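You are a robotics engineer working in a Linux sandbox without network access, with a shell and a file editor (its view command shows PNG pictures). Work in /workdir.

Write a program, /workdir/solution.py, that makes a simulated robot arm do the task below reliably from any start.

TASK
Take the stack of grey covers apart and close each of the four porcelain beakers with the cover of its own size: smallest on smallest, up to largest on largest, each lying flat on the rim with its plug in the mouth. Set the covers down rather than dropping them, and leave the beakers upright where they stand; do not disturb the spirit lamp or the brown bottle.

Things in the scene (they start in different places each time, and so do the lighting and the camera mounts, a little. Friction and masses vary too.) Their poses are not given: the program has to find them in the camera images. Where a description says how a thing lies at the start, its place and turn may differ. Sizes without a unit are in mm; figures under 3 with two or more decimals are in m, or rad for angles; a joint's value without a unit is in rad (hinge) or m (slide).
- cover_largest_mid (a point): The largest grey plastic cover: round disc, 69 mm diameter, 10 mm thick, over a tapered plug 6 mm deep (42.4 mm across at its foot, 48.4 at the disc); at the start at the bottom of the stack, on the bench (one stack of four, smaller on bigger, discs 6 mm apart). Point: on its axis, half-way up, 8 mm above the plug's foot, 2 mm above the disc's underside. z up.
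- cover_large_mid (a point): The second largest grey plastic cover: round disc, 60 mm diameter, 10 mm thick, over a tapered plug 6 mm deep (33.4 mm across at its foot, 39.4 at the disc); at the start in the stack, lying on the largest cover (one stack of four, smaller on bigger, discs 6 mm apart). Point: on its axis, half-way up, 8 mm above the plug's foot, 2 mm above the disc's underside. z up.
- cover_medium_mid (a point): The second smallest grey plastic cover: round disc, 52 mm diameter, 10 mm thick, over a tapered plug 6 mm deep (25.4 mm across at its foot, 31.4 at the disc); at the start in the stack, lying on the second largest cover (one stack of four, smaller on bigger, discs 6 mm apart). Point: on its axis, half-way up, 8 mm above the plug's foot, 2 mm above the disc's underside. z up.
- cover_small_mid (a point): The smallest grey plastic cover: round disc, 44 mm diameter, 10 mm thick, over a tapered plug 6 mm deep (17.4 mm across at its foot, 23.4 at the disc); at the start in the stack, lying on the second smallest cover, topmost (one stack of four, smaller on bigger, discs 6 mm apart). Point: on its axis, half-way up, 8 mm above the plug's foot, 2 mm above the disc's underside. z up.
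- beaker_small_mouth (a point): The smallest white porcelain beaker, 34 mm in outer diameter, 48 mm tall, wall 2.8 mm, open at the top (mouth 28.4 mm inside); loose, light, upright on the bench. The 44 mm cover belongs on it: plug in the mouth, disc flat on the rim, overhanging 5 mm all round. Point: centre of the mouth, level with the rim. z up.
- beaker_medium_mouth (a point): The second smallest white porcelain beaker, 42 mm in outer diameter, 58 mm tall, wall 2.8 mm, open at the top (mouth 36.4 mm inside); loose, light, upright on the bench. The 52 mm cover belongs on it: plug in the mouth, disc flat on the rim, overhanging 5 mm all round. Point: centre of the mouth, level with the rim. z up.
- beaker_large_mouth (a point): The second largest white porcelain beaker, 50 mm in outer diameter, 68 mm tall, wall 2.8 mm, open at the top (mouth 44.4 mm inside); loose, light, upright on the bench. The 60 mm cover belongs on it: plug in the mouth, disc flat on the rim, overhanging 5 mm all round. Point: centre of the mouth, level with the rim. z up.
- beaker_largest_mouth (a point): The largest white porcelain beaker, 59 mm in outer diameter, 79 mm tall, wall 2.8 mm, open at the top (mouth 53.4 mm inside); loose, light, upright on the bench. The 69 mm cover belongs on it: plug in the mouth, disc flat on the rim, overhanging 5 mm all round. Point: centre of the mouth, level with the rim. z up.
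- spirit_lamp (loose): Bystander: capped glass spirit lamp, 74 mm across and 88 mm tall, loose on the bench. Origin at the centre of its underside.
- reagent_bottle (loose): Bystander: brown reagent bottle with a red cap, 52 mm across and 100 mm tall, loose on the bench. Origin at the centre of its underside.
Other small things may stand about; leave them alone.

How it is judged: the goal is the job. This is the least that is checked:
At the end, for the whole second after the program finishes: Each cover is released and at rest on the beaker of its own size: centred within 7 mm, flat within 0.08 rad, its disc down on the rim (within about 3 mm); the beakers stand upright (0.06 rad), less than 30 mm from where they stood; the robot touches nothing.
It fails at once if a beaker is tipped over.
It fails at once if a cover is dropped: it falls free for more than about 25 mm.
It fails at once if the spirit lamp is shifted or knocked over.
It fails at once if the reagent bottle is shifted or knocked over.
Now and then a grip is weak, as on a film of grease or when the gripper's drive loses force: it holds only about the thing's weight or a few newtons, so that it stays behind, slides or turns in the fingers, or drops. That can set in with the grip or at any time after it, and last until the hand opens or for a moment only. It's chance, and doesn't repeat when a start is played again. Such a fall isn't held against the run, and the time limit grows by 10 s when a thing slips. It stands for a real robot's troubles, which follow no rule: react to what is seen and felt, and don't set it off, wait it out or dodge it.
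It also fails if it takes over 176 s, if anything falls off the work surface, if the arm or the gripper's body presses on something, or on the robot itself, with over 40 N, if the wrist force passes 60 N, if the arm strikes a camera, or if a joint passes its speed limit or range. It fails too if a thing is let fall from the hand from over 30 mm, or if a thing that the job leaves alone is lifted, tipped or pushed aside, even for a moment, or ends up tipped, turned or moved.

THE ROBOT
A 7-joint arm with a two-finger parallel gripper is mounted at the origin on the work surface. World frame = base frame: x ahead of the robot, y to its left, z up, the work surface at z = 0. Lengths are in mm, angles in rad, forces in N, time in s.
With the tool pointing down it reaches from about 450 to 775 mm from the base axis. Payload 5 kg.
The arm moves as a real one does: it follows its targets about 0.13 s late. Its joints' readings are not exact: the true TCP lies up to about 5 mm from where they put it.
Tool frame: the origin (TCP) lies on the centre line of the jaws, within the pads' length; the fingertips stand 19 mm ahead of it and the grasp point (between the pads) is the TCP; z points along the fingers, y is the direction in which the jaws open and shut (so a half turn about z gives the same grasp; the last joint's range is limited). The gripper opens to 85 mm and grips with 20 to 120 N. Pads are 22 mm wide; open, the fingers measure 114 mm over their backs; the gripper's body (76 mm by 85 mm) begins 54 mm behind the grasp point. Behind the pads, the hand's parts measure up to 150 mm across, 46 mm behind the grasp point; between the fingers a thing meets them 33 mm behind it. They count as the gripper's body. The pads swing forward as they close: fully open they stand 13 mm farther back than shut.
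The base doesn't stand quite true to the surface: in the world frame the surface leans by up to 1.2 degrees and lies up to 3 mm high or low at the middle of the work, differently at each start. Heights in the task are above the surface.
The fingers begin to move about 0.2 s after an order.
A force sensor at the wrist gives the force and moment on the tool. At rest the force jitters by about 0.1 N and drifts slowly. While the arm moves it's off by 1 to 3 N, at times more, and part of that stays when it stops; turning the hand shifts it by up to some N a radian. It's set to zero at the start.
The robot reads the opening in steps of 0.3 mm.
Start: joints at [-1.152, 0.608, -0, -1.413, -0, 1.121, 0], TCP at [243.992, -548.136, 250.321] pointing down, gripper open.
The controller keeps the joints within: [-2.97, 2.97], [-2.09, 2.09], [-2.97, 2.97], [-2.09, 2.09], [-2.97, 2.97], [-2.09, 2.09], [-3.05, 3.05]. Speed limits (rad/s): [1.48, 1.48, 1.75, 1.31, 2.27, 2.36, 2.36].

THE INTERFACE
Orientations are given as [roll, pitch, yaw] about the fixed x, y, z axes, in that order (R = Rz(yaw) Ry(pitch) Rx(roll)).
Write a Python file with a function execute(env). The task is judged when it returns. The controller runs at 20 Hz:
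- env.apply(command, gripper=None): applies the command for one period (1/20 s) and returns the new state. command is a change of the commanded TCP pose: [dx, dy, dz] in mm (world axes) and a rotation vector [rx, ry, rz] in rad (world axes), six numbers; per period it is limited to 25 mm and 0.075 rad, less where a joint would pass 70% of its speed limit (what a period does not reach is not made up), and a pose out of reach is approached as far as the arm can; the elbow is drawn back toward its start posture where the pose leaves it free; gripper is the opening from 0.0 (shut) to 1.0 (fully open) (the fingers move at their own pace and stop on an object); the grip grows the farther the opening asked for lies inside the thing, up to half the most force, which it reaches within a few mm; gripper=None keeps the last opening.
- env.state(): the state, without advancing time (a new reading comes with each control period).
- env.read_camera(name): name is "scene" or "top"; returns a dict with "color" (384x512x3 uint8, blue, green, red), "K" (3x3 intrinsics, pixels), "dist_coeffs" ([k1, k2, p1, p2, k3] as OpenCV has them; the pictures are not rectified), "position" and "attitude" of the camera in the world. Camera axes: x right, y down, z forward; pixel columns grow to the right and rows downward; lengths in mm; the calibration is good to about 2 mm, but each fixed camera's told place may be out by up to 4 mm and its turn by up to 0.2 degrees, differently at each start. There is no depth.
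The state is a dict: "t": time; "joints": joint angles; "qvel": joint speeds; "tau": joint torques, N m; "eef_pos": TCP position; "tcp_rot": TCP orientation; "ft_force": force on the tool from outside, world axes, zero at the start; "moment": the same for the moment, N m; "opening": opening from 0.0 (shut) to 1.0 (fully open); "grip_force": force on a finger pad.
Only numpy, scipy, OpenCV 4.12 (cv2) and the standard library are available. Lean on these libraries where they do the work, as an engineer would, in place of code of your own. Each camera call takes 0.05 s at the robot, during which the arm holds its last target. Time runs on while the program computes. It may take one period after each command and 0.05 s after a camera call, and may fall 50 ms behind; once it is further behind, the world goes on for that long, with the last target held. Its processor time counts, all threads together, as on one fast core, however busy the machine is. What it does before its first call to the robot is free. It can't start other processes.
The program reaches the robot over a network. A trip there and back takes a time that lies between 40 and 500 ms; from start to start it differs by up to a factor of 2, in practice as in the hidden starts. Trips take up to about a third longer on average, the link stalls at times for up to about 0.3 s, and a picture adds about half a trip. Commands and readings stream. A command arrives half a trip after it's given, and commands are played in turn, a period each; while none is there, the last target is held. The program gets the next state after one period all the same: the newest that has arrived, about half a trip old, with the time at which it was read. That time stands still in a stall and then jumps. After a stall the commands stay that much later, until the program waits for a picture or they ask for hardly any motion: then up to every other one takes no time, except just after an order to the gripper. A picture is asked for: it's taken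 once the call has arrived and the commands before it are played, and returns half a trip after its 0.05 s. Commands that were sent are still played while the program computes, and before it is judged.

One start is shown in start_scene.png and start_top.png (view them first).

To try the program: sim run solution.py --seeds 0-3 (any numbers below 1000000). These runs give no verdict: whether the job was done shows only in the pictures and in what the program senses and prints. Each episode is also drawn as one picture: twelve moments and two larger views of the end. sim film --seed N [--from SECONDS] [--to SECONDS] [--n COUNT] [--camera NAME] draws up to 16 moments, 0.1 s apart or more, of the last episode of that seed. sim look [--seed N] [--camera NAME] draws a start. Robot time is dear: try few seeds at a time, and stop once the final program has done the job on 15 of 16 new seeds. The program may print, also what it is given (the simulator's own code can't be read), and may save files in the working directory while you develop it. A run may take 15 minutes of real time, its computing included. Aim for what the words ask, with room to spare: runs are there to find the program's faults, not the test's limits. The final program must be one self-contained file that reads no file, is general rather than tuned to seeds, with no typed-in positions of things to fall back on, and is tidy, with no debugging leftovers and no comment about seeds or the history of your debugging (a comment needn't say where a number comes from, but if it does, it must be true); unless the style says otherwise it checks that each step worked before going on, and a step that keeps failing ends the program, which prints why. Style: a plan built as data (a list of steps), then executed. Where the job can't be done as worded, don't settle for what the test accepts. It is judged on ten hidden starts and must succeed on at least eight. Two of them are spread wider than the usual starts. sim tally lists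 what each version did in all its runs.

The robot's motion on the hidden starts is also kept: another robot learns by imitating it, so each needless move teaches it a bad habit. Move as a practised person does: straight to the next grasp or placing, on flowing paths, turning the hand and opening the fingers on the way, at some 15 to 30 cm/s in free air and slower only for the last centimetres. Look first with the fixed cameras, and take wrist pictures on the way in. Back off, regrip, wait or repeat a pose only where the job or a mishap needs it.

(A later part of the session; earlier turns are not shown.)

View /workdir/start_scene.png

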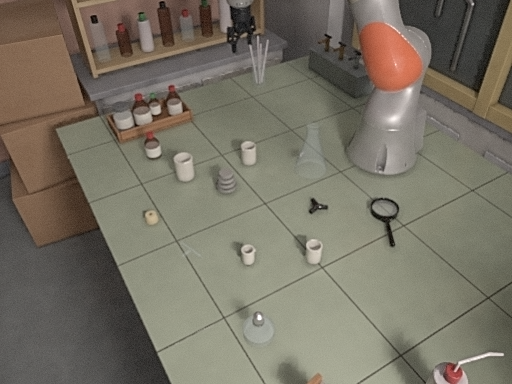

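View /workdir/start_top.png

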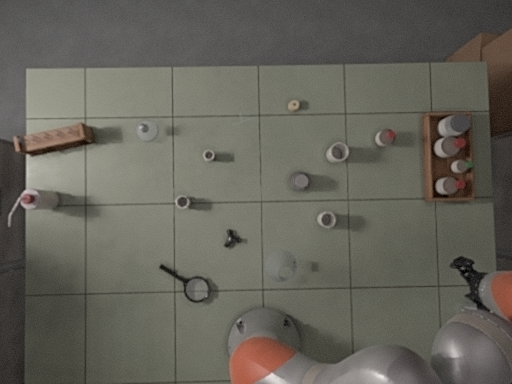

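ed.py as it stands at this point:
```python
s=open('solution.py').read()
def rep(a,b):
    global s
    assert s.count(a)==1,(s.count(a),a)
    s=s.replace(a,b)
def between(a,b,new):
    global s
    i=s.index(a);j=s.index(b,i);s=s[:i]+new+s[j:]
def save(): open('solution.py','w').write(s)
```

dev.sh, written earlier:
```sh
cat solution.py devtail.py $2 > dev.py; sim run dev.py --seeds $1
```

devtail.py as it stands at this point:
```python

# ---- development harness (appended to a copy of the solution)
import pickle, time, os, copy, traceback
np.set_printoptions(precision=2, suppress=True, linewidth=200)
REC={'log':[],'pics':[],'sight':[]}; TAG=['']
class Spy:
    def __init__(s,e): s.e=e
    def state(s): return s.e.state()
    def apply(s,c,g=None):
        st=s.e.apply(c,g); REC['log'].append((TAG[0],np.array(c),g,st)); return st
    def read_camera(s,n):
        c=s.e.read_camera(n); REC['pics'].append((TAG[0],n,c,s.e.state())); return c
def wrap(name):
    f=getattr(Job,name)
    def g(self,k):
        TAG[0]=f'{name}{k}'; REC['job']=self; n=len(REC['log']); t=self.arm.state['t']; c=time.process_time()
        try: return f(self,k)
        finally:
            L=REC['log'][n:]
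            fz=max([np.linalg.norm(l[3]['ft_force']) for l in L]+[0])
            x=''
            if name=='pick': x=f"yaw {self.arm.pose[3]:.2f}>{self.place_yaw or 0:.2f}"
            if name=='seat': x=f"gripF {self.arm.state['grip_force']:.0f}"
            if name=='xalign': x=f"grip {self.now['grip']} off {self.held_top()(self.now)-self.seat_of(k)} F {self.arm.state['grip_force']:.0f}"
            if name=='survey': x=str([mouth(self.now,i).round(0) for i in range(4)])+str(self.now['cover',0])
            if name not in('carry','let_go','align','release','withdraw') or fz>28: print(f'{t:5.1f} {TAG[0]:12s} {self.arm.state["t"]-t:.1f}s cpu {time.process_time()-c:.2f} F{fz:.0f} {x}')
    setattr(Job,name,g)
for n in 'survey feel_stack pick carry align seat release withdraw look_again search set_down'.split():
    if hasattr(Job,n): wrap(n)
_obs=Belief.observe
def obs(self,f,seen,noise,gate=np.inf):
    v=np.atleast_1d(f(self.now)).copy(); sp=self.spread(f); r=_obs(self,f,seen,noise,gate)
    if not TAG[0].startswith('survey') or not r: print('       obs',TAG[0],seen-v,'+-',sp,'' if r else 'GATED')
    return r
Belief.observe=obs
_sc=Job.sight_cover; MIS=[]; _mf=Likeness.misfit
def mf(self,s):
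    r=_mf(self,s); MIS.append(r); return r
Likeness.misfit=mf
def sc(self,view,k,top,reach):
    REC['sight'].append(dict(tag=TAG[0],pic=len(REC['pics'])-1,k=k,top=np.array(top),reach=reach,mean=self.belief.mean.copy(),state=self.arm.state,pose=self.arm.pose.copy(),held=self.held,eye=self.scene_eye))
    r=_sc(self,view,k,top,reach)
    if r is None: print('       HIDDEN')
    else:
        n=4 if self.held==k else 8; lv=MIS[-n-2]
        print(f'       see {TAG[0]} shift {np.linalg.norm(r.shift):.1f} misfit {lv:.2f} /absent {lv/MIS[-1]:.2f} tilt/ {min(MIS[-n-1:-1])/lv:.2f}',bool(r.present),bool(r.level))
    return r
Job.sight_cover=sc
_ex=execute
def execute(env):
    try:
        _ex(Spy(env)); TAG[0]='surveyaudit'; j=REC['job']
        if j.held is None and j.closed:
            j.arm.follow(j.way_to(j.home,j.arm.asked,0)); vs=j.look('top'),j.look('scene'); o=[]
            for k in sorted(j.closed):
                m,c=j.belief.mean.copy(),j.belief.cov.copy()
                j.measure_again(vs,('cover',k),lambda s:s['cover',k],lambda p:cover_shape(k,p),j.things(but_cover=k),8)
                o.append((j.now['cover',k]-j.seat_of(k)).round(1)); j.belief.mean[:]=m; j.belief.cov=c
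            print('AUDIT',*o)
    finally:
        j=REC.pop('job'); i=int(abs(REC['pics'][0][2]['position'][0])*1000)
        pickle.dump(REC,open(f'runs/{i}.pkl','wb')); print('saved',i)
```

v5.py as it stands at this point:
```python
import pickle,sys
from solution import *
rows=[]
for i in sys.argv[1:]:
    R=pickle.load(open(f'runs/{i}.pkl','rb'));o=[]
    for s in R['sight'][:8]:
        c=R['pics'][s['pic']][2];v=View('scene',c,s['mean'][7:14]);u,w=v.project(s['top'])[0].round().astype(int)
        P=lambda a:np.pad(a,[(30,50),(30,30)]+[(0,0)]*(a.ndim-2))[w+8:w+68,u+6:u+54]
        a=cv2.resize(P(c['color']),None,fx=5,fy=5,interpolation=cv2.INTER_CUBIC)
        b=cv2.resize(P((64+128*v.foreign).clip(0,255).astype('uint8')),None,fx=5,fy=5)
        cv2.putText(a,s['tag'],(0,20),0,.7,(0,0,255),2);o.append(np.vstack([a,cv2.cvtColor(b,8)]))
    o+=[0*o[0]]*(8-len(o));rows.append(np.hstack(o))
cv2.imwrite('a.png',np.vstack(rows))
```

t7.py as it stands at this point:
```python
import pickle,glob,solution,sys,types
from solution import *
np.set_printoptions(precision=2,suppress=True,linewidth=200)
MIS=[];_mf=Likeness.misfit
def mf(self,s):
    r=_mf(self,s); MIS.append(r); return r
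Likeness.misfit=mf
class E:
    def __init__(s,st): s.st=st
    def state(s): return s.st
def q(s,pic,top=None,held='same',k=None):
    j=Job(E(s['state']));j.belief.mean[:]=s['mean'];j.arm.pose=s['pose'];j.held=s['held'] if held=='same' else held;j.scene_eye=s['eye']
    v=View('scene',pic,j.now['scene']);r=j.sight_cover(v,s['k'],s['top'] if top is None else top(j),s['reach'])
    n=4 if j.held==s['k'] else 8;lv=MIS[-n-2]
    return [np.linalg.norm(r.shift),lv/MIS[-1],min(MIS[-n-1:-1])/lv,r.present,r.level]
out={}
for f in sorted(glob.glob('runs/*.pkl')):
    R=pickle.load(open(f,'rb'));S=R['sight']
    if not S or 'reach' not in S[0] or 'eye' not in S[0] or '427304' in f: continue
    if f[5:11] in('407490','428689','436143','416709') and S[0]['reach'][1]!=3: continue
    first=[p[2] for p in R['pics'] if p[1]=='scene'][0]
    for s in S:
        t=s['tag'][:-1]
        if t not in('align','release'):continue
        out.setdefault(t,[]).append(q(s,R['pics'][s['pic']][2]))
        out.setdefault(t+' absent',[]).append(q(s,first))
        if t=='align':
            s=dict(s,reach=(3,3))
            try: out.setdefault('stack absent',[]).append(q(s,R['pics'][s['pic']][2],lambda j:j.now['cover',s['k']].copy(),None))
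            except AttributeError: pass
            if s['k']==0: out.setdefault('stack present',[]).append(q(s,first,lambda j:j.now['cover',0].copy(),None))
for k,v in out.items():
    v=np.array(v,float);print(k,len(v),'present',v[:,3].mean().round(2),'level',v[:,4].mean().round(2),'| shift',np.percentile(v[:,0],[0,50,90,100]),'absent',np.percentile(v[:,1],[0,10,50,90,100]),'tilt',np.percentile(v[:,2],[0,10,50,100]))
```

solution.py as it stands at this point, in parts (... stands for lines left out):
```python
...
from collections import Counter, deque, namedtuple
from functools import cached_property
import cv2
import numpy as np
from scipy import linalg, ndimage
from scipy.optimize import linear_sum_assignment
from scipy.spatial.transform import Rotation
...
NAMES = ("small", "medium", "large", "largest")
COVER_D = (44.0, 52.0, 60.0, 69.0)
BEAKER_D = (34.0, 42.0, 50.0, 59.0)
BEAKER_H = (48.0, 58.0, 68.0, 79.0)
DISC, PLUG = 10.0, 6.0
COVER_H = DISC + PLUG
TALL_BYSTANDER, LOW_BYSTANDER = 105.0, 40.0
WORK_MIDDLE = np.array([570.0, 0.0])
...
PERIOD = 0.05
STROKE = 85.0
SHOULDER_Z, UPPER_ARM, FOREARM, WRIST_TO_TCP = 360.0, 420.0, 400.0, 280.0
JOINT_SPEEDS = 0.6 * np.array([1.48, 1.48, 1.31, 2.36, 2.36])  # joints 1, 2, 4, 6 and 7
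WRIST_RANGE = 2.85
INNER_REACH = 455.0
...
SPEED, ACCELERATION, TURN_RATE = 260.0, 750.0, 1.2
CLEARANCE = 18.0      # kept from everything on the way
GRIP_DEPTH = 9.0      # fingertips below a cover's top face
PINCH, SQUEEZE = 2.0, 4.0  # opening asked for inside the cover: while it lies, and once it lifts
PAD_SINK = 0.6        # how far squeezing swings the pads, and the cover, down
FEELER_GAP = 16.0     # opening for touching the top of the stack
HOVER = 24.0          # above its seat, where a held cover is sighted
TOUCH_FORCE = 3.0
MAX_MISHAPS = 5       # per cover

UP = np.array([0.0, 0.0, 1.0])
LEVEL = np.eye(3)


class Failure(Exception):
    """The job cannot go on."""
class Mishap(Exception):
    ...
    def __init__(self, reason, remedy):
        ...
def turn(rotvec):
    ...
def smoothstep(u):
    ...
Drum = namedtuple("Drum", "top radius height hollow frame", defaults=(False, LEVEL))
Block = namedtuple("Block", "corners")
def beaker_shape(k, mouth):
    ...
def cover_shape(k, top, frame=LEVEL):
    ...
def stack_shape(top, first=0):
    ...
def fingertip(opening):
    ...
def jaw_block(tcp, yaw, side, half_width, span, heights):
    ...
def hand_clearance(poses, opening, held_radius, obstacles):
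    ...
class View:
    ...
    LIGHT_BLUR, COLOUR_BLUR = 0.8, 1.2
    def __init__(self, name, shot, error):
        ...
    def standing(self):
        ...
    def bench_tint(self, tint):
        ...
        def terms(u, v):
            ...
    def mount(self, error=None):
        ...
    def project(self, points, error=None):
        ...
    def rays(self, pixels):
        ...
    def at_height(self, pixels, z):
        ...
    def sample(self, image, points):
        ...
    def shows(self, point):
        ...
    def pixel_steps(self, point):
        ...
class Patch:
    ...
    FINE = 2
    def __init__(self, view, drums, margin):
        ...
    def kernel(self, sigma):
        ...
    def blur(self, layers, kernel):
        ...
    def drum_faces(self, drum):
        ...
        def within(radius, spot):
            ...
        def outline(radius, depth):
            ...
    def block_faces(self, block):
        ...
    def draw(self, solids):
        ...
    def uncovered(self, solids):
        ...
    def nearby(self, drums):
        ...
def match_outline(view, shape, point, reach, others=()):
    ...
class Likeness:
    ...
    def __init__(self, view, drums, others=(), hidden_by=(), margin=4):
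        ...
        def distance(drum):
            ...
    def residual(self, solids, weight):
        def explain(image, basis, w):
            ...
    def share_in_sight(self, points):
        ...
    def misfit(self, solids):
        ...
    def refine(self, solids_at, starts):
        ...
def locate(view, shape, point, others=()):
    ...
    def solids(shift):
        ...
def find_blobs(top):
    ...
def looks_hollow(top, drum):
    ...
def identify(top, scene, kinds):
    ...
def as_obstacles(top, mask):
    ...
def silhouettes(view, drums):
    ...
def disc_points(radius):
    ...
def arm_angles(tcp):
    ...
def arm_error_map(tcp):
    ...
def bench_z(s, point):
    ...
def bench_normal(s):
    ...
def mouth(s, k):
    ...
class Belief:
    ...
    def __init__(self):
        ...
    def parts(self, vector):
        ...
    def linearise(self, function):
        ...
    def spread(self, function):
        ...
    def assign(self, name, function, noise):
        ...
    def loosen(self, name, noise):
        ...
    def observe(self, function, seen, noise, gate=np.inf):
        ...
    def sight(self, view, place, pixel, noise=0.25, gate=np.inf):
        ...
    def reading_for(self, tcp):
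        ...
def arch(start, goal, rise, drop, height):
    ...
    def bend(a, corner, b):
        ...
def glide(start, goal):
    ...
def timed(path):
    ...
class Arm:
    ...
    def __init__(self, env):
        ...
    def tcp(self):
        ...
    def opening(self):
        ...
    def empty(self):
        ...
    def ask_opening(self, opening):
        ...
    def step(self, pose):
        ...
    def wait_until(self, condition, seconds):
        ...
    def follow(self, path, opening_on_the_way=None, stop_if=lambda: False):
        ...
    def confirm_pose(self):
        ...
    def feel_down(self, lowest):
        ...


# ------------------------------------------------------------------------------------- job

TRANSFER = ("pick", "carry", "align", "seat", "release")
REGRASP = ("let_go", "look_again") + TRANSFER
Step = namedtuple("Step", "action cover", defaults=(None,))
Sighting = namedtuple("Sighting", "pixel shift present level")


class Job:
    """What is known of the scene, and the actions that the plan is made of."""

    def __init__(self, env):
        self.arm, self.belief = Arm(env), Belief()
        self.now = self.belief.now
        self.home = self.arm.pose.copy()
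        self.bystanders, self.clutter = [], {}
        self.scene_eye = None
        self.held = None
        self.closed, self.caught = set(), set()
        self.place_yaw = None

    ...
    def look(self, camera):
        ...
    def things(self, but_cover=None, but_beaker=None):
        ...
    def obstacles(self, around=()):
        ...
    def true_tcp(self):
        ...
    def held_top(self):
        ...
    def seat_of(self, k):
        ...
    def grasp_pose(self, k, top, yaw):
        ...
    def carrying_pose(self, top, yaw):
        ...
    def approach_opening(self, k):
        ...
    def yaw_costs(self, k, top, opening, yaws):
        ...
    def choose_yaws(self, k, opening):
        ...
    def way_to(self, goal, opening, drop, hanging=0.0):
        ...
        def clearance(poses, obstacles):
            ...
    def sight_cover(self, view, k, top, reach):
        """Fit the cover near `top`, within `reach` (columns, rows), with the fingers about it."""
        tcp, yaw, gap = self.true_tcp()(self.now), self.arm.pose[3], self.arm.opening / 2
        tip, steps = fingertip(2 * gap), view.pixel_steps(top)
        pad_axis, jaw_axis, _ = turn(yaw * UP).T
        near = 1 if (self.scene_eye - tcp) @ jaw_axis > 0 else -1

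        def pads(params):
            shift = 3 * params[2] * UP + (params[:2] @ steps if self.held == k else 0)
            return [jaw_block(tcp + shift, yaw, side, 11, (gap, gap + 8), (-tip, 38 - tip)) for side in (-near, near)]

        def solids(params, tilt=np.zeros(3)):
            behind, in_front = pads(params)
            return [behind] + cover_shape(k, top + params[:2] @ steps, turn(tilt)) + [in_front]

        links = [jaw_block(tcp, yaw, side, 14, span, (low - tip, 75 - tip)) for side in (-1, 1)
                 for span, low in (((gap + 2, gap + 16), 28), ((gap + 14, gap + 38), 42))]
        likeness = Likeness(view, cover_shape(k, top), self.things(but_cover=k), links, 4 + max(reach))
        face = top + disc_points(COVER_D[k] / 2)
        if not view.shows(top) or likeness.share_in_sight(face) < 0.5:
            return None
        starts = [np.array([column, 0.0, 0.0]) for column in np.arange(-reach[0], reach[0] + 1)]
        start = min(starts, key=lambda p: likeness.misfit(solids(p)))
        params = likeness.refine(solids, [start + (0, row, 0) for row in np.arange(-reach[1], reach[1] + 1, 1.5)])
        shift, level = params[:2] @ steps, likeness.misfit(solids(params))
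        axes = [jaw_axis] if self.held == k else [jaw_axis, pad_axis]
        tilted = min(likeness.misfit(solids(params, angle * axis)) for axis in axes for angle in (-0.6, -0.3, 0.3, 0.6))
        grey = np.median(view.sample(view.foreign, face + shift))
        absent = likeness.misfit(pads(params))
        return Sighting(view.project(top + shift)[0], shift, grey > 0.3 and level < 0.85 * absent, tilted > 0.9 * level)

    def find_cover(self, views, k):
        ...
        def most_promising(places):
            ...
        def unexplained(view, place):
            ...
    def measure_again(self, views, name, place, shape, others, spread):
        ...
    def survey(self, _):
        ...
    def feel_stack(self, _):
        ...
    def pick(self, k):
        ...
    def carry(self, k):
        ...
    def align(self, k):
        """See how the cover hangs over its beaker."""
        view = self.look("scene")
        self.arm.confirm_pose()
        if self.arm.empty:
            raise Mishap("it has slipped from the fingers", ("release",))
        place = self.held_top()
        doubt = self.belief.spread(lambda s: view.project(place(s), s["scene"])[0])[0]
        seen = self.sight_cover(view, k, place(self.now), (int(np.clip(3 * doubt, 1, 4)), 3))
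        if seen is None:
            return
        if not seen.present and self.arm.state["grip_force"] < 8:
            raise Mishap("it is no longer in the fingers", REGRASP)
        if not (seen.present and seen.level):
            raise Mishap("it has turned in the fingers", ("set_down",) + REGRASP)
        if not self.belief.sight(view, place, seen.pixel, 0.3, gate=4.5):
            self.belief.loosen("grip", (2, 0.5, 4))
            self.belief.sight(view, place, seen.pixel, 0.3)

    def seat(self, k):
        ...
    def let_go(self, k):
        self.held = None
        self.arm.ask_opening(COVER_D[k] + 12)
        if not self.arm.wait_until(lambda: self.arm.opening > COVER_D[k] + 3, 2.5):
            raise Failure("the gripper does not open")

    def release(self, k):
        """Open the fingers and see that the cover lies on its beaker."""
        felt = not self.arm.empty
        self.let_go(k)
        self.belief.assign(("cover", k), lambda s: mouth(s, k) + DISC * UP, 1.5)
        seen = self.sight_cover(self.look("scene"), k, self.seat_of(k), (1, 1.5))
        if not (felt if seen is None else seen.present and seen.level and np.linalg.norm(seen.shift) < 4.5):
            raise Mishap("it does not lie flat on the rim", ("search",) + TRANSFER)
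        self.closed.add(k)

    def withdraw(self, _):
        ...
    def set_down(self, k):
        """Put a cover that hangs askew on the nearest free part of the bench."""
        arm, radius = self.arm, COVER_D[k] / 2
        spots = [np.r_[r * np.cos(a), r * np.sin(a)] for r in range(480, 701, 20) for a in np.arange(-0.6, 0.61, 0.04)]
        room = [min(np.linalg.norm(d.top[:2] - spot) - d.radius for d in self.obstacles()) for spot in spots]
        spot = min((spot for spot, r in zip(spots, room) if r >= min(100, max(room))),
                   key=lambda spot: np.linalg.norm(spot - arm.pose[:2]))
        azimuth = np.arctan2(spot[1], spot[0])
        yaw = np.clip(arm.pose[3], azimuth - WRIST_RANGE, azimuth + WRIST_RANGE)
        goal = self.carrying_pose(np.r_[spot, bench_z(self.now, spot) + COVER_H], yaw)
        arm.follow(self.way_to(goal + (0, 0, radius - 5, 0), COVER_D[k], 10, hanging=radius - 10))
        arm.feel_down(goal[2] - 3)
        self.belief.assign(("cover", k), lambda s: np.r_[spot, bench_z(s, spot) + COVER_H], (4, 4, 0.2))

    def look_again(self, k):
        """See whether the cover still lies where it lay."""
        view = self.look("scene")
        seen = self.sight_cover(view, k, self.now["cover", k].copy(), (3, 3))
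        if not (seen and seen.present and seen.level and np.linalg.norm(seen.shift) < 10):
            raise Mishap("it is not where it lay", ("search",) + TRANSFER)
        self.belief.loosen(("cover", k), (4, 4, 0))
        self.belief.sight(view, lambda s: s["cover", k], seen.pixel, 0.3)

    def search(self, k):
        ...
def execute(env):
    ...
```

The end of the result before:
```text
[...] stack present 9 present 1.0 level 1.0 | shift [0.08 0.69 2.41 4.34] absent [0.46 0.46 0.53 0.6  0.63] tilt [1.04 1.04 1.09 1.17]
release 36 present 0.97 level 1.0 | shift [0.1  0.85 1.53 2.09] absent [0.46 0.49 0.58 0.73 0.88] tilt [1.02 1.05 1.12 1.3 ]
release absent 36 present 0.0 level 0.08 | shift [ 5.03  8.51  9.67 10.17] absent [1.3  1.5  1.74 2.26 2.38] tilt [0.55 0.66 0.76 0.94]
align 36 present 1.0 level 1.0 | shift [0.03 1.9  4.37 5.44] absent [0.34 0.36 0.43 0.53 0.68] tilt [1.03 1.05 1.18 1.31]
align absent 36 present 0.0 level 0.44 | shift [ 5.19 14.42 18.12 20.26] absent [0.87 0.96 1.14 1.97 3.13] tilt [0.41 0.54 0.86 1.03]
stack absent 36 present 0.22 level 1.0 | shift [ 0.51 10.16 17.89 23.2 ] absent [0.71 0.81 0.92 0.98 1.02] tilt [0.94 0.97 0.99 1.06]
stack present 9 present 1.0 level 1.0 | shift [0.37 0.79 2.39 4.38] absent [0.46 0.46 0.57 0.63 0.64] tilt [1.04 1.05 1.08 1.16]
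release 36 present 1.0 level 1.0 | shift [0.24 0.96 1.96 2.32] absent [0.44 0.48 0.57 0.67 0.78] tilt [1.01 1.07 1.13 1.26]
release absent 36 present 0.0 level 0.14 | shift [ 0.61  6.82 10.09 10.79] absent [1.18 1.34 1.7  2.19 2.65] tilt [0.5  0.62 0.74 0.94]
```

```bash
cd /workdir; python3 - <<'E'
from ed import *
rep('''        absent = likeness.misfit(pads(params))
        return Sighting(view.project(top + shift)[0], shift, grey > 0.3 and level < 0.85 * absent, tilted > 0.9 * level)
''','''        explained = 1 - level / likeness.misfit(pads(params))
        return Sighting(view.project(top + shift)[0], np.linalg.norm(shift), explained if grey > 0.3 else 0,
                        tilted > 0.94 * level)
''')
rep('"pixel shift present level")','"pixel shift evidence level")  # evidence: the share of the misfit that a cover removes')
rep("        if not seen.present and self.arm","        present = seen.evidence > 0.15\n        if not present and self.arm")
rep("if not (seen.present and seen.level):","if not (present and seen.level):")
rep("seen.present and seen.level and np.linalg.norm(seen.shift) < 4.5","seen.evidence > 0.05 and seen.level and seen.shift < 4.2")
rep("seen.present and seen.level and np.linalg.norm(seen.shift) < 10","seen.evidence > 0.3 and seen.level and seen.shift < 8")
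save()
d=open('devtail.py').read()
d=d.replace("np.linalg.norm(r.shift)","r.shift").replace(",bool(r.present),bool(r.level))",")")
open('devtail.py','w').write(d)
E
cat > fault.py <<'E'

# injected faults (development only)
FAULTS={(0,0):('bench',75),(1,0):('stay',),(2,0):('tilt',.4),(3,0):('tilt',-.15)}
COUNT=Counter(); _carry=Job.carry; _pick=Job.pick; _follow=Arm.follow
def pitch(arm,a,n=10):
    ax=turn(arm.pose[3]*UP)[:,1]; c=-8*UP
    for i in range(n):
        d=-(turn(ax*a/n)@c-c)*0
        arm.state=arm.env.apply([*d,*(ax*a/n)],arm.asked/STROKE)
    arm.wait_until(lambda:False,.4)
def carry(self,k):
    f=FAULTS.get((k,COUNT[k])); COUNT[k]+=1; arm=self.arm
    if not f: return _carry(self,k)
    print('INJECT',k,f); src=self.now['cover',k].copy()
    def drop():
        arm.ask_opening(COVER_D[k]+12); arm.wait_until(lambda:False,.7); arm.follow(glide(arm.pose,arm.pose+(0,0,45,0)))
        arm.ask_opening(COVER_D[k]-4); arm.wait_until(lambda:False,.7)
    if f[0]=='stay': drop()
    if f[0]=='shift':
        arm.follow(glide(arm.pose,arm.pose+(0,0,4,0))); arm.follow(glide(arm.pose,arm.pose+(f[1],f[2],-2,0))); drop()
    if f[0] in('bench','onto'):
        if f[0]=='bench':
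            b=self.seat_of(3); c=[b[:2]+f[1]*np.array([np.cos(a),np.sin(a)]) for a in np.arange(0,6.3,.3)]
            c=[p for p in c if 460<np.hypot(*p)<720]
            p=max(c,key=lambda p:min(np.linalg.norm(d.top[:2]-p) for d in self.obstacles([b]))); t=np.r_[p,bench_z(self.now,p)+COVER_H+2]
        else: t=self.seat_of(f[1])+f[2]
        ys=arm.pose[3]+np.arange(-18,19)*.087; y=ys[(self.yaw_costs(k,t,COVER_D[k]+12,ys)+.1*abs(ys-arm.pose[3])).argmin()]
        arm.follow(self.way_to(self.carrying_pose(t,y),COVER_D[k],20)); drop()
        arm.follow(glide(arm.pose,arm.pose+(0,0,60,0)))
    if f[0]=='tilt':
        arm.ask_opening(COVER_D[k]+12); arm.wait_until(lambda:False,.6); arm.follow(glide(arm.pose,arm.pose+(0,0,1,0)))
        pitch(arm,f[1]); arm.ask_opening(COVER_D[k]-2.5); arm.wait_until(lambda:False,.7)
        arm.follow(glide(arm.pose,arm.pose+(0,0,25,0))); arm.ask_opening(COVER_D[k]-4); pitch(arm,-f[1])
    return _carry(self,k)
Job.carry=carry
E
sh dev.sh 12 fault.py
```

```text
seed 12: ran (86.29 s, 4.62 s of it while the program computed)
  peaks (forces smoothed over 0.04 s; joint_speed as a share of its limit): {'wrist_N': 24.37, 'joint_speed': 0.61}
  printed:
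      0.0 surveyNone   0.4s cpu 0.91 F0 [array([540., 345.,  45.]), array([707., -64.,  60.]), array([613., 289.,  66.]), array([494.,  12.,  79.])][ 514.6  -170.16   65.49]
           obs feel_stackNone [-3.94] +- [2.86] 
      0.4 feel_stackNone 6.8s cpu 0.14 F25 
      7.2 pick0        1.1s cpu 0.03 F7 yaw -2.20>-2.20
    INJECT 0 ('bench', 75)
    carry, small cover: it has slipped from the fingers
           see look_again0 shift 15.3 misfit 1.26 /absent 0.87 tilt/ 1.00
     13.9 look_again0  0.4s cpu 0.11 F0 
    look_again, small cover: it is not where it lay
           obs search0 [ 0.5  -0.33] +- [2.47 2.45] 
           obs search0 [ 0.02 -0.05] +- [0.43 1.96] 
           obs search0 [0.08 0.01] +- [0.93 0.92] 
           obs search0 [0.03 0.13] +- [0.44 0.39] 
           obs search0 [-0.06  0.03] +- [0.92 0.9 ] 
           obs search0 [ 0.11 -0.12] +- [0.39 0.33] 
           obs search0 [ 0.03 -0.06] +- [0.93 0.92] 
           obs search0 [ 0.07 -0.04] +- [0.41 0.35] 
           obs search0 [-0.    0.03] +- [0.94 0.94] 
           obs search0 [0.04 0.2 ] +- [0.34 0.27] 
           obs search0 [-0.33  0.1 ] +- [0.65 0.64] 
           obs search0 [-0.22 -0.27] +- [0.32 0.25] 
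           obs search0 [-0.25] +- [1.64] 
     14.3 search0      4.1s cpu 1.06 F2 
     18.4 pick0        5.0s cpu 0.13 F8 yaw -2.55>-2.20
           see align0 shift 2.2 misfit 0.75 /absent 0.48 tilt/ 1.10
           obs align0 [-0.54  0.67] +- [1.23 0.55] 
           obs seat0 [0.14] +- [1.12] 
     25.6 seat0        2.1s cpu 0.04 F11 gripF 59
           see release0 shift 2.0 misfit 0.54 /absent 0.54 tilt/ 1.04
     28.4 pick1        3.9s cpu 0.11 F9 yaw -1.94>-1.94
    INJECT 1 ('stay',)
    carry, medium cover: it has slipped from the fingers
           see look_again1 shift 3.3 misfit 0.42 /absent 0.60 tilt/ 1.11
           obs look_again1 [ 0.96 -0.12] +- [1.34 0.79] 
     35.1 look_again1  0.3s cpu 0.06 F0 
     35.5 pick1        1.6s cpu 0.04 F14 yaw -1.94>-1.94
           see align1 shift 3.7 misfit 0.51 /absent 0.42 tilt/ 1.19
           obs align1 [ 1.06 -0.64] +- [0.53 0.4 ] 
           obs seat1 [-1.28] +- [1.33] 
     39.0 seat1        1.9s cpu 0.04 F10 gripF 61
           see release1 shift 0.4 misfit 0.41 /absent 0.51 tilt/ 1.16
     41.6 pick2        2.3s cpu 0.05 F12 yaw -2.02>-2.02
    INJECT 2 ('tilt', 0.4)
           see align2 shift 9.1 misfit 0.75 /absent 0.45 tilt/ 1.04
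           obs align2 [ 1.06 -3.41] +- [0.3  0.52] GATED
           obs align2 [ 1.06 -3.41] +- [0.36 1.29] 
     50.6 seat2        1.8s cpu 0.04 F25 gripF 65
    seat, large cover: it has caught on the rim
           see align2 shift 2.6 misfit 0.91 /absent 0.60 tilt/ 1.05
           obs align2 [-1.02  0.07] +- [0.46 0.85] 
           obs seat2 [-8.72] +- [3.] 
     52.7 seat2        0.8s cpu 0.02 F10 gripF 65
           see release2 shift 0.7 misfit 0.70 /absent 0.65 tilt/ 1.06
     54.2 pick3        3.4s cpu 0.11 F21 yaw -2.02>-2.02
    INJECT 3 ('tilt', -0.15)
           see align3 shift 0.6 misfit 0.66 /absent 0.65 tilt/ 0.91
    align, largest cover: it has turned in the fingers
     63.0 set_down3    9.8s cpu 0.95 F4 
           see look_again3 shift 4.2 misfit 0.69 /absent 0.35 tilt/ 1.13
           obs look_again3 [-0.45  1.36] +- [1.98 1.54] 
     73.2 look_again3  0.2s cpu 0.12 F0 
     73.5 pick3        1.3s cpu 0.04 F10 yaw -2.02>-2.02
           see align3 shift 0.9 misfit 0.55 /absent 0.44 tilt/ 1.26
           obs align3 [-0.12 -0.26] +- [0.26 0.32] 
           obs seat3 [0.27] +- [0.52] 
     76.5 seat3        2.6s cpu 0.05 F11 gripF 66
           see release3 shift 0.8 misfit 0.46 /absent 0.60 tilt/ 1.20
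    All four beakers are closed.
    AUDIT [ 0.4  0.9 -1.3] [-0.1 -0.2 -0.3] [-0.4 -2.2 -1.4] [ 0.3 -0.5 -1.9]
    saved 412853
seed 12 drawn, picture: /workdir/pics/film_43_12.png
1 run
```

```bash
cd /workdir; sed -i "s/R\['sight'\]\[:8\]/R['sight'][-8:]/" v5.py; python3 v5.py 412853
```

View /workdir/a.png

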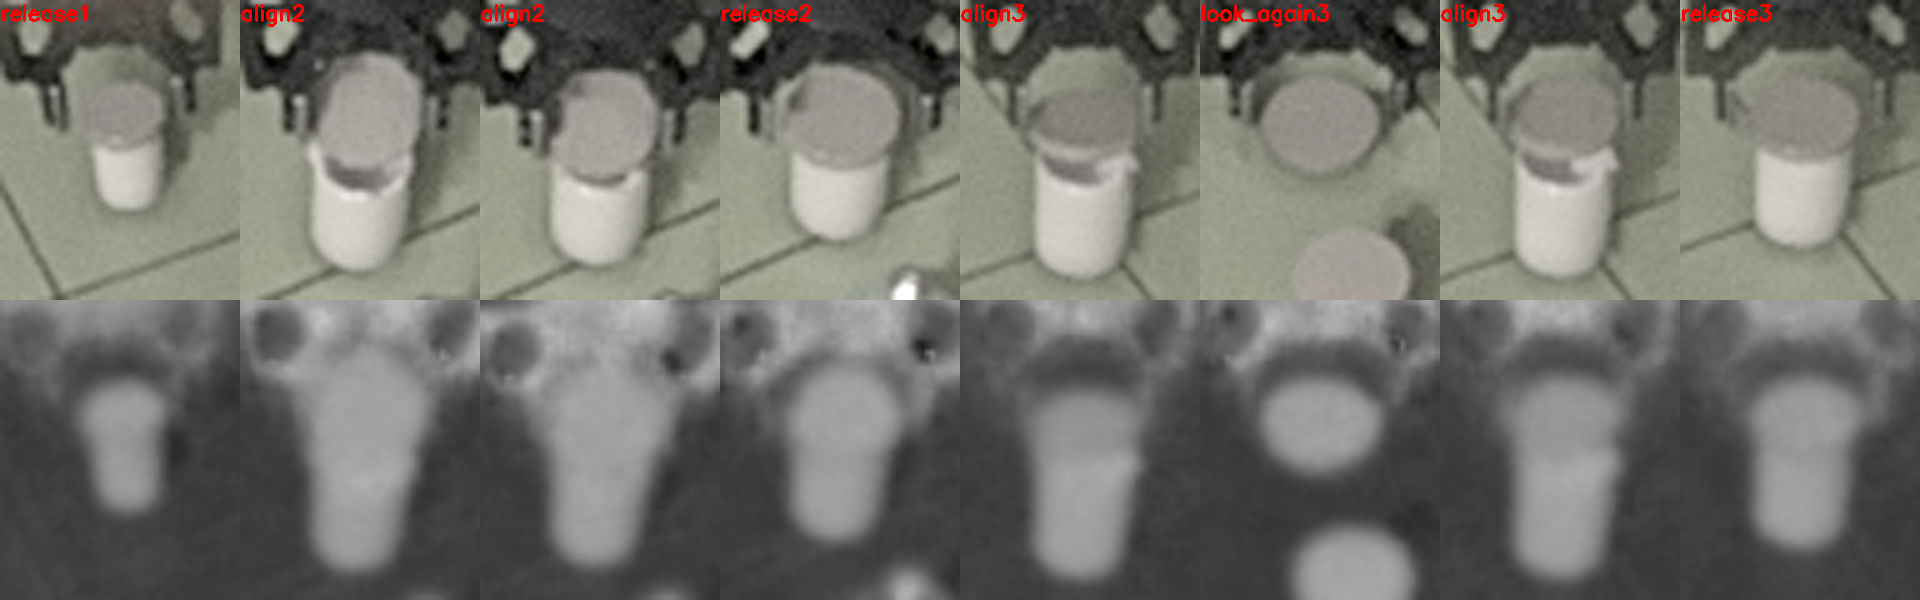

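```bash
cd /workdir; python3 - <<'E'
from ed import *
between("        def solids(params, tilt","        links =",'''        def solids(params, axis=jaw_axis):
            """Parameters: columns and rows of shift, height of the pads and, if given, tilt in tenths."""
            behind, in_front = pads(params)
            frame = turn(params[3] / 10 * axis) if len(params) > 3 else LEVEL
            return [behind] + cover_shape(k, top + params[:2] @ steps, frame) + [in_front]

''')
between("        axes = [jaw_axis] if","        grey =",'''        tilt = 0.0
        for axis in [jaw_axis] if self.held == k else [jaw_axis, pad_axis]:
            rows = {params[1], 0.0} if abs(params[1]) > 0.8 else {params[1]}
            start = min((np.array([params[0], row, params[2], tenths]) for row in rows for tenths in (-5, -2, 2, 5)),
                        key=lambda p: likeness.misfit(solids(p, axis)))
            if likeness.misfit(solids(start, axis)) < level:
                tilted = likeness.refine(lambda p: solids(p, axis), [start])
                if likeness.misfit(solids(tilted, axis)) < 0.93 * level:
                    tilt = max(tilt, abs(tilted[3]) / 10)
''')
rep('''explained if grey > 0.3 else 0,
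                        tilted > 0.94 * level)''','explained if grey > 0.3 else 0, tilt)')
rep('"pixel shift evidence level")','"pixel shift evidence tilt")')
rep('''        if not (present and seen.level):
''','''        if not present or seen.tilt > MAX_TILT:
            self.tilt = min(seen.tilt + 0.15, 1.5) if present else 1.5
''')
rep("seen.evidence > 0.05 and seen.level","seen.evidence > 0.05 and seen.tilt < 0.1")
rep("seen.evidence > 0.3 and seen.level","seen.evidence > 0.3 and seen.tilt < MAX_TILT")
rep("TOUCH_FORCE = 3.0\n","TOUCH_FORCE = 3.0\nMAX_TILT = 0.13       # of a cover in the fingers; the rim levels a lesser one\n")
rep("        self.held = None\n        self.closed","        self.held, self.tilt = None, 0.0\n        self.closed")
between("        arm, radius = self.arm, COVER_D[k] / 2\n        spots","        azimuth =",'''        arm, hanging = self.arm, COVER_D[k] / 2 * np.sin(self.tilt)
        spots = np.array([(r * np.cos(a), r * np.sin(a)) for r in range(480, 701, 20) for a in np.arange(-0.6, 0.61, 0.04)])
        room = np.min([np.linalg.norm(spots - d.top[:2], axis=1) - d.radius for d in self.obstacles()], axis=0)
        spot = min(spots[room >= min(90, room.max())], key=lambda spot: np.linalg.norm(spot - arm.pose[:2]))
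''')
rep("goal + (0, 0, radius - 5, 0), COVER_D[k], 10, hanging=radius - 10)","goal + (0, 0, max(hanging - PLUG, 0) + 5, 0), COVER_D[k], 10, hanging)")
save()
d=open('devtail.py').read()
i=d.index("        n=4 if");j=d.index("    return r\nJob.sight")
d=d[:i]+"        print(f'       see {TAG[0]} shift {r.shift:.1f} evidence {r.evidence:.2f} tilt {r.tilt:.2f}')\n"+d[j:]
d=d.replace("if not TAG[0].startswith('survey') or not r","if not TAG[0].startswith(('survey','search')) or not r")
open('devtail.py','w').write(d)
t=open('t7.py').read()
i=t.index("    n=4 if");j=t.index("out={}")
t=t[:i]+"    if r.tilt>0 and show: print(f,s['tag'],r)\n    return [r.shift,r.evidence,r.tilt,r.evidence>.15,r.tilt<.1]\nshow=False\n"+t[j:]
t=t.replace("        out.setdefault(t,[]).append(q(s,R['pics'][s['pic']][2]))","        show=True;out.setdefault(t,[]).append(q(s,R['pics'][s['pic']][2]));show=False")
open('t7.py','w').write(t)
E
OPENBLAS_NUM_THREADS=1 python3 t7.py
sed -i "s/^FAULTS=.*/FAULTS={(0,0):('tilt',-.45),(1,0):('onto',3,np.array([4,3,3.])),(2,0):('shift',8,9),(3,0):('onto',3,np.array([7,4,7.]))}/" fault.py; sh dev.sh 13 fault.py
```

```text
runs/412853.pkl align3 Sighting(pixel=array([270.48, 180.11]), shift=np.float64(0.5840523957747581), evidence=np.float64(0.3481521686561072), tilt=np.float64(0.4361545245979306))
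align 42 present 1.0 level 0.98 | shift [0.03 1.94 4.81 9.08] absent [0.32 0.44 0.56 0.63 0.66] tilt [0.   0.   0.   0.44]
align absent 42 present 0.0 level 0.38 | shift [ 5.19 14.42 17.66 20.26] absent [-2.15 -1.05  0.    0.    0.  ] tilt [0.   0.   0.5  0.69]
stack absent 42 present 0.24 level 0.83 | shift [ 0.51 10.05 19.24 33.28] absent [-0.01  0.    0.06  0.22  0.29] tilt [0.   0.   0.   0.76]
stack present 10 present 0.9 level 1.0 | shift [0.37 0.79 4.83 8.91] absent [0.   0.32 0.42 0.54 0.54] tilt [0. 0. 0. 0.]
release 40 present 1.0 level 1.0 | shift [0.24 0.92 2.04 2.32] absent [0.22 0.34 0.43 0.52 0.56] tilt [0. 0. 0. 0.]
release absent 40 present 0.0 level 0.0 | shift [ 0.61  5.56 10.06 10.79] absent [-1.65 -1.24 -0.78 -0.36 -0.18] tilt [0.49 0.51 0.55 0.71]
seed 13: ran (69.55 s, 5.33 s of it while the program computed)
  peaks (forces smoothed over 0.04 s; joint_speed as a share of its limit): {'wrist_N': 24.38, 'joint_speed': 0.57}
  printed:
      0.0 surveyNone   0.4s cpu 1.08 F0 [array([ 450., -454.,   46.]), array([428., -13.,  59.]), array([594., -50.,  68.]), array([626., 237.,  81.])][523.22 256.04  66.73]
           obs feel_stackNone [-1.14] +- [2.91] 
      0.4 feel_stackNone 8.6s cpu 0.17 F25 
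      9.1 pick0        1.0s cpu 0.03 F9 yaw -1.15>-1.85
    INJECT 0 ('tilt', -0.45)
           see align0 shift 3.4 evidence 0.00 tilt 0.25
    align, small cover: it has turned in the fingers
     17.5 set_down0    7.6s cpu 0.15 F6 
           see look_again0 shift 8.7 evidence 0.49 tilt 0.00
     25.5 look_again0  0.3s cpu 0.08 F0 
    look_again, small cover: it is not where it lay
     25.8 search0      3.1s cpu 1.10 F4 
     29.0 pick0        3.8s cpu 0.08 F8 yaw -1.94>-1.94
           see align0 shift 4.3 evidence 0.60 tilt 0.00
           obs align0 [ 1.06 -0.41] +- [0.87 0.24] 
           obs seat0 [-0.82] +- [0.72] 
     34.5 seat0        2.0s cpu 0.04 F9 gripF 60
           see release0 shift 1.6 evidence 0.33 tilt 0.00
     37.2 pick1        4.6s cpu 0.11 F11 yaw 0.68>0.86
    INJECT 1 ('onto', 3, array([4., 3., 3.]))
    carry, medium cover: it has slipped from the fingers
           see look_again1 shift 10.8 evidence 0.04 tilt 0.00
     46.8 look_again1  0.4s cpu 0.23 F0 
    look_again, medium cover: it is not where it lay
           obs search1 [ 2.47 -2.89] +- [0.36 1.12] GATED
     47.2 search1      4.9s cpu 1.20 F3 
     52.1 pick1        4.2s cpu 0.12 F3 yaw -0.02>0.86
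    pick, medium cover: the fingers have no proper hold of it
           see look_again1 shift 13.7 evidence 0.12 tilt 0.00
     56.7 look_again1  0.3s cpu 0.17 F0 
    look_again, medium cover: it is not where it lay
     57.0 search1      3.0s cpu 1.32 F3 
     60.0 pick1        4.3s cpu 0.12 F3 yaw 0.16>0.86
    pick, medium cover: the fingers have no proper hold of it
           see look_again1 shift 14.7 evidence 0.20 tilt 1.16
     64.7 look_again1  0.5s cpu 0.16 F0 
    look_again, medium cover: it is not where it lay
    Stopped: this cover keeps going wrong.
    AUDIT [ 2.6 -0.5 -0.7]
    saved 464002
seed 13 drawn, picture: /workdir/pics/film_44_13.png
1 run
```

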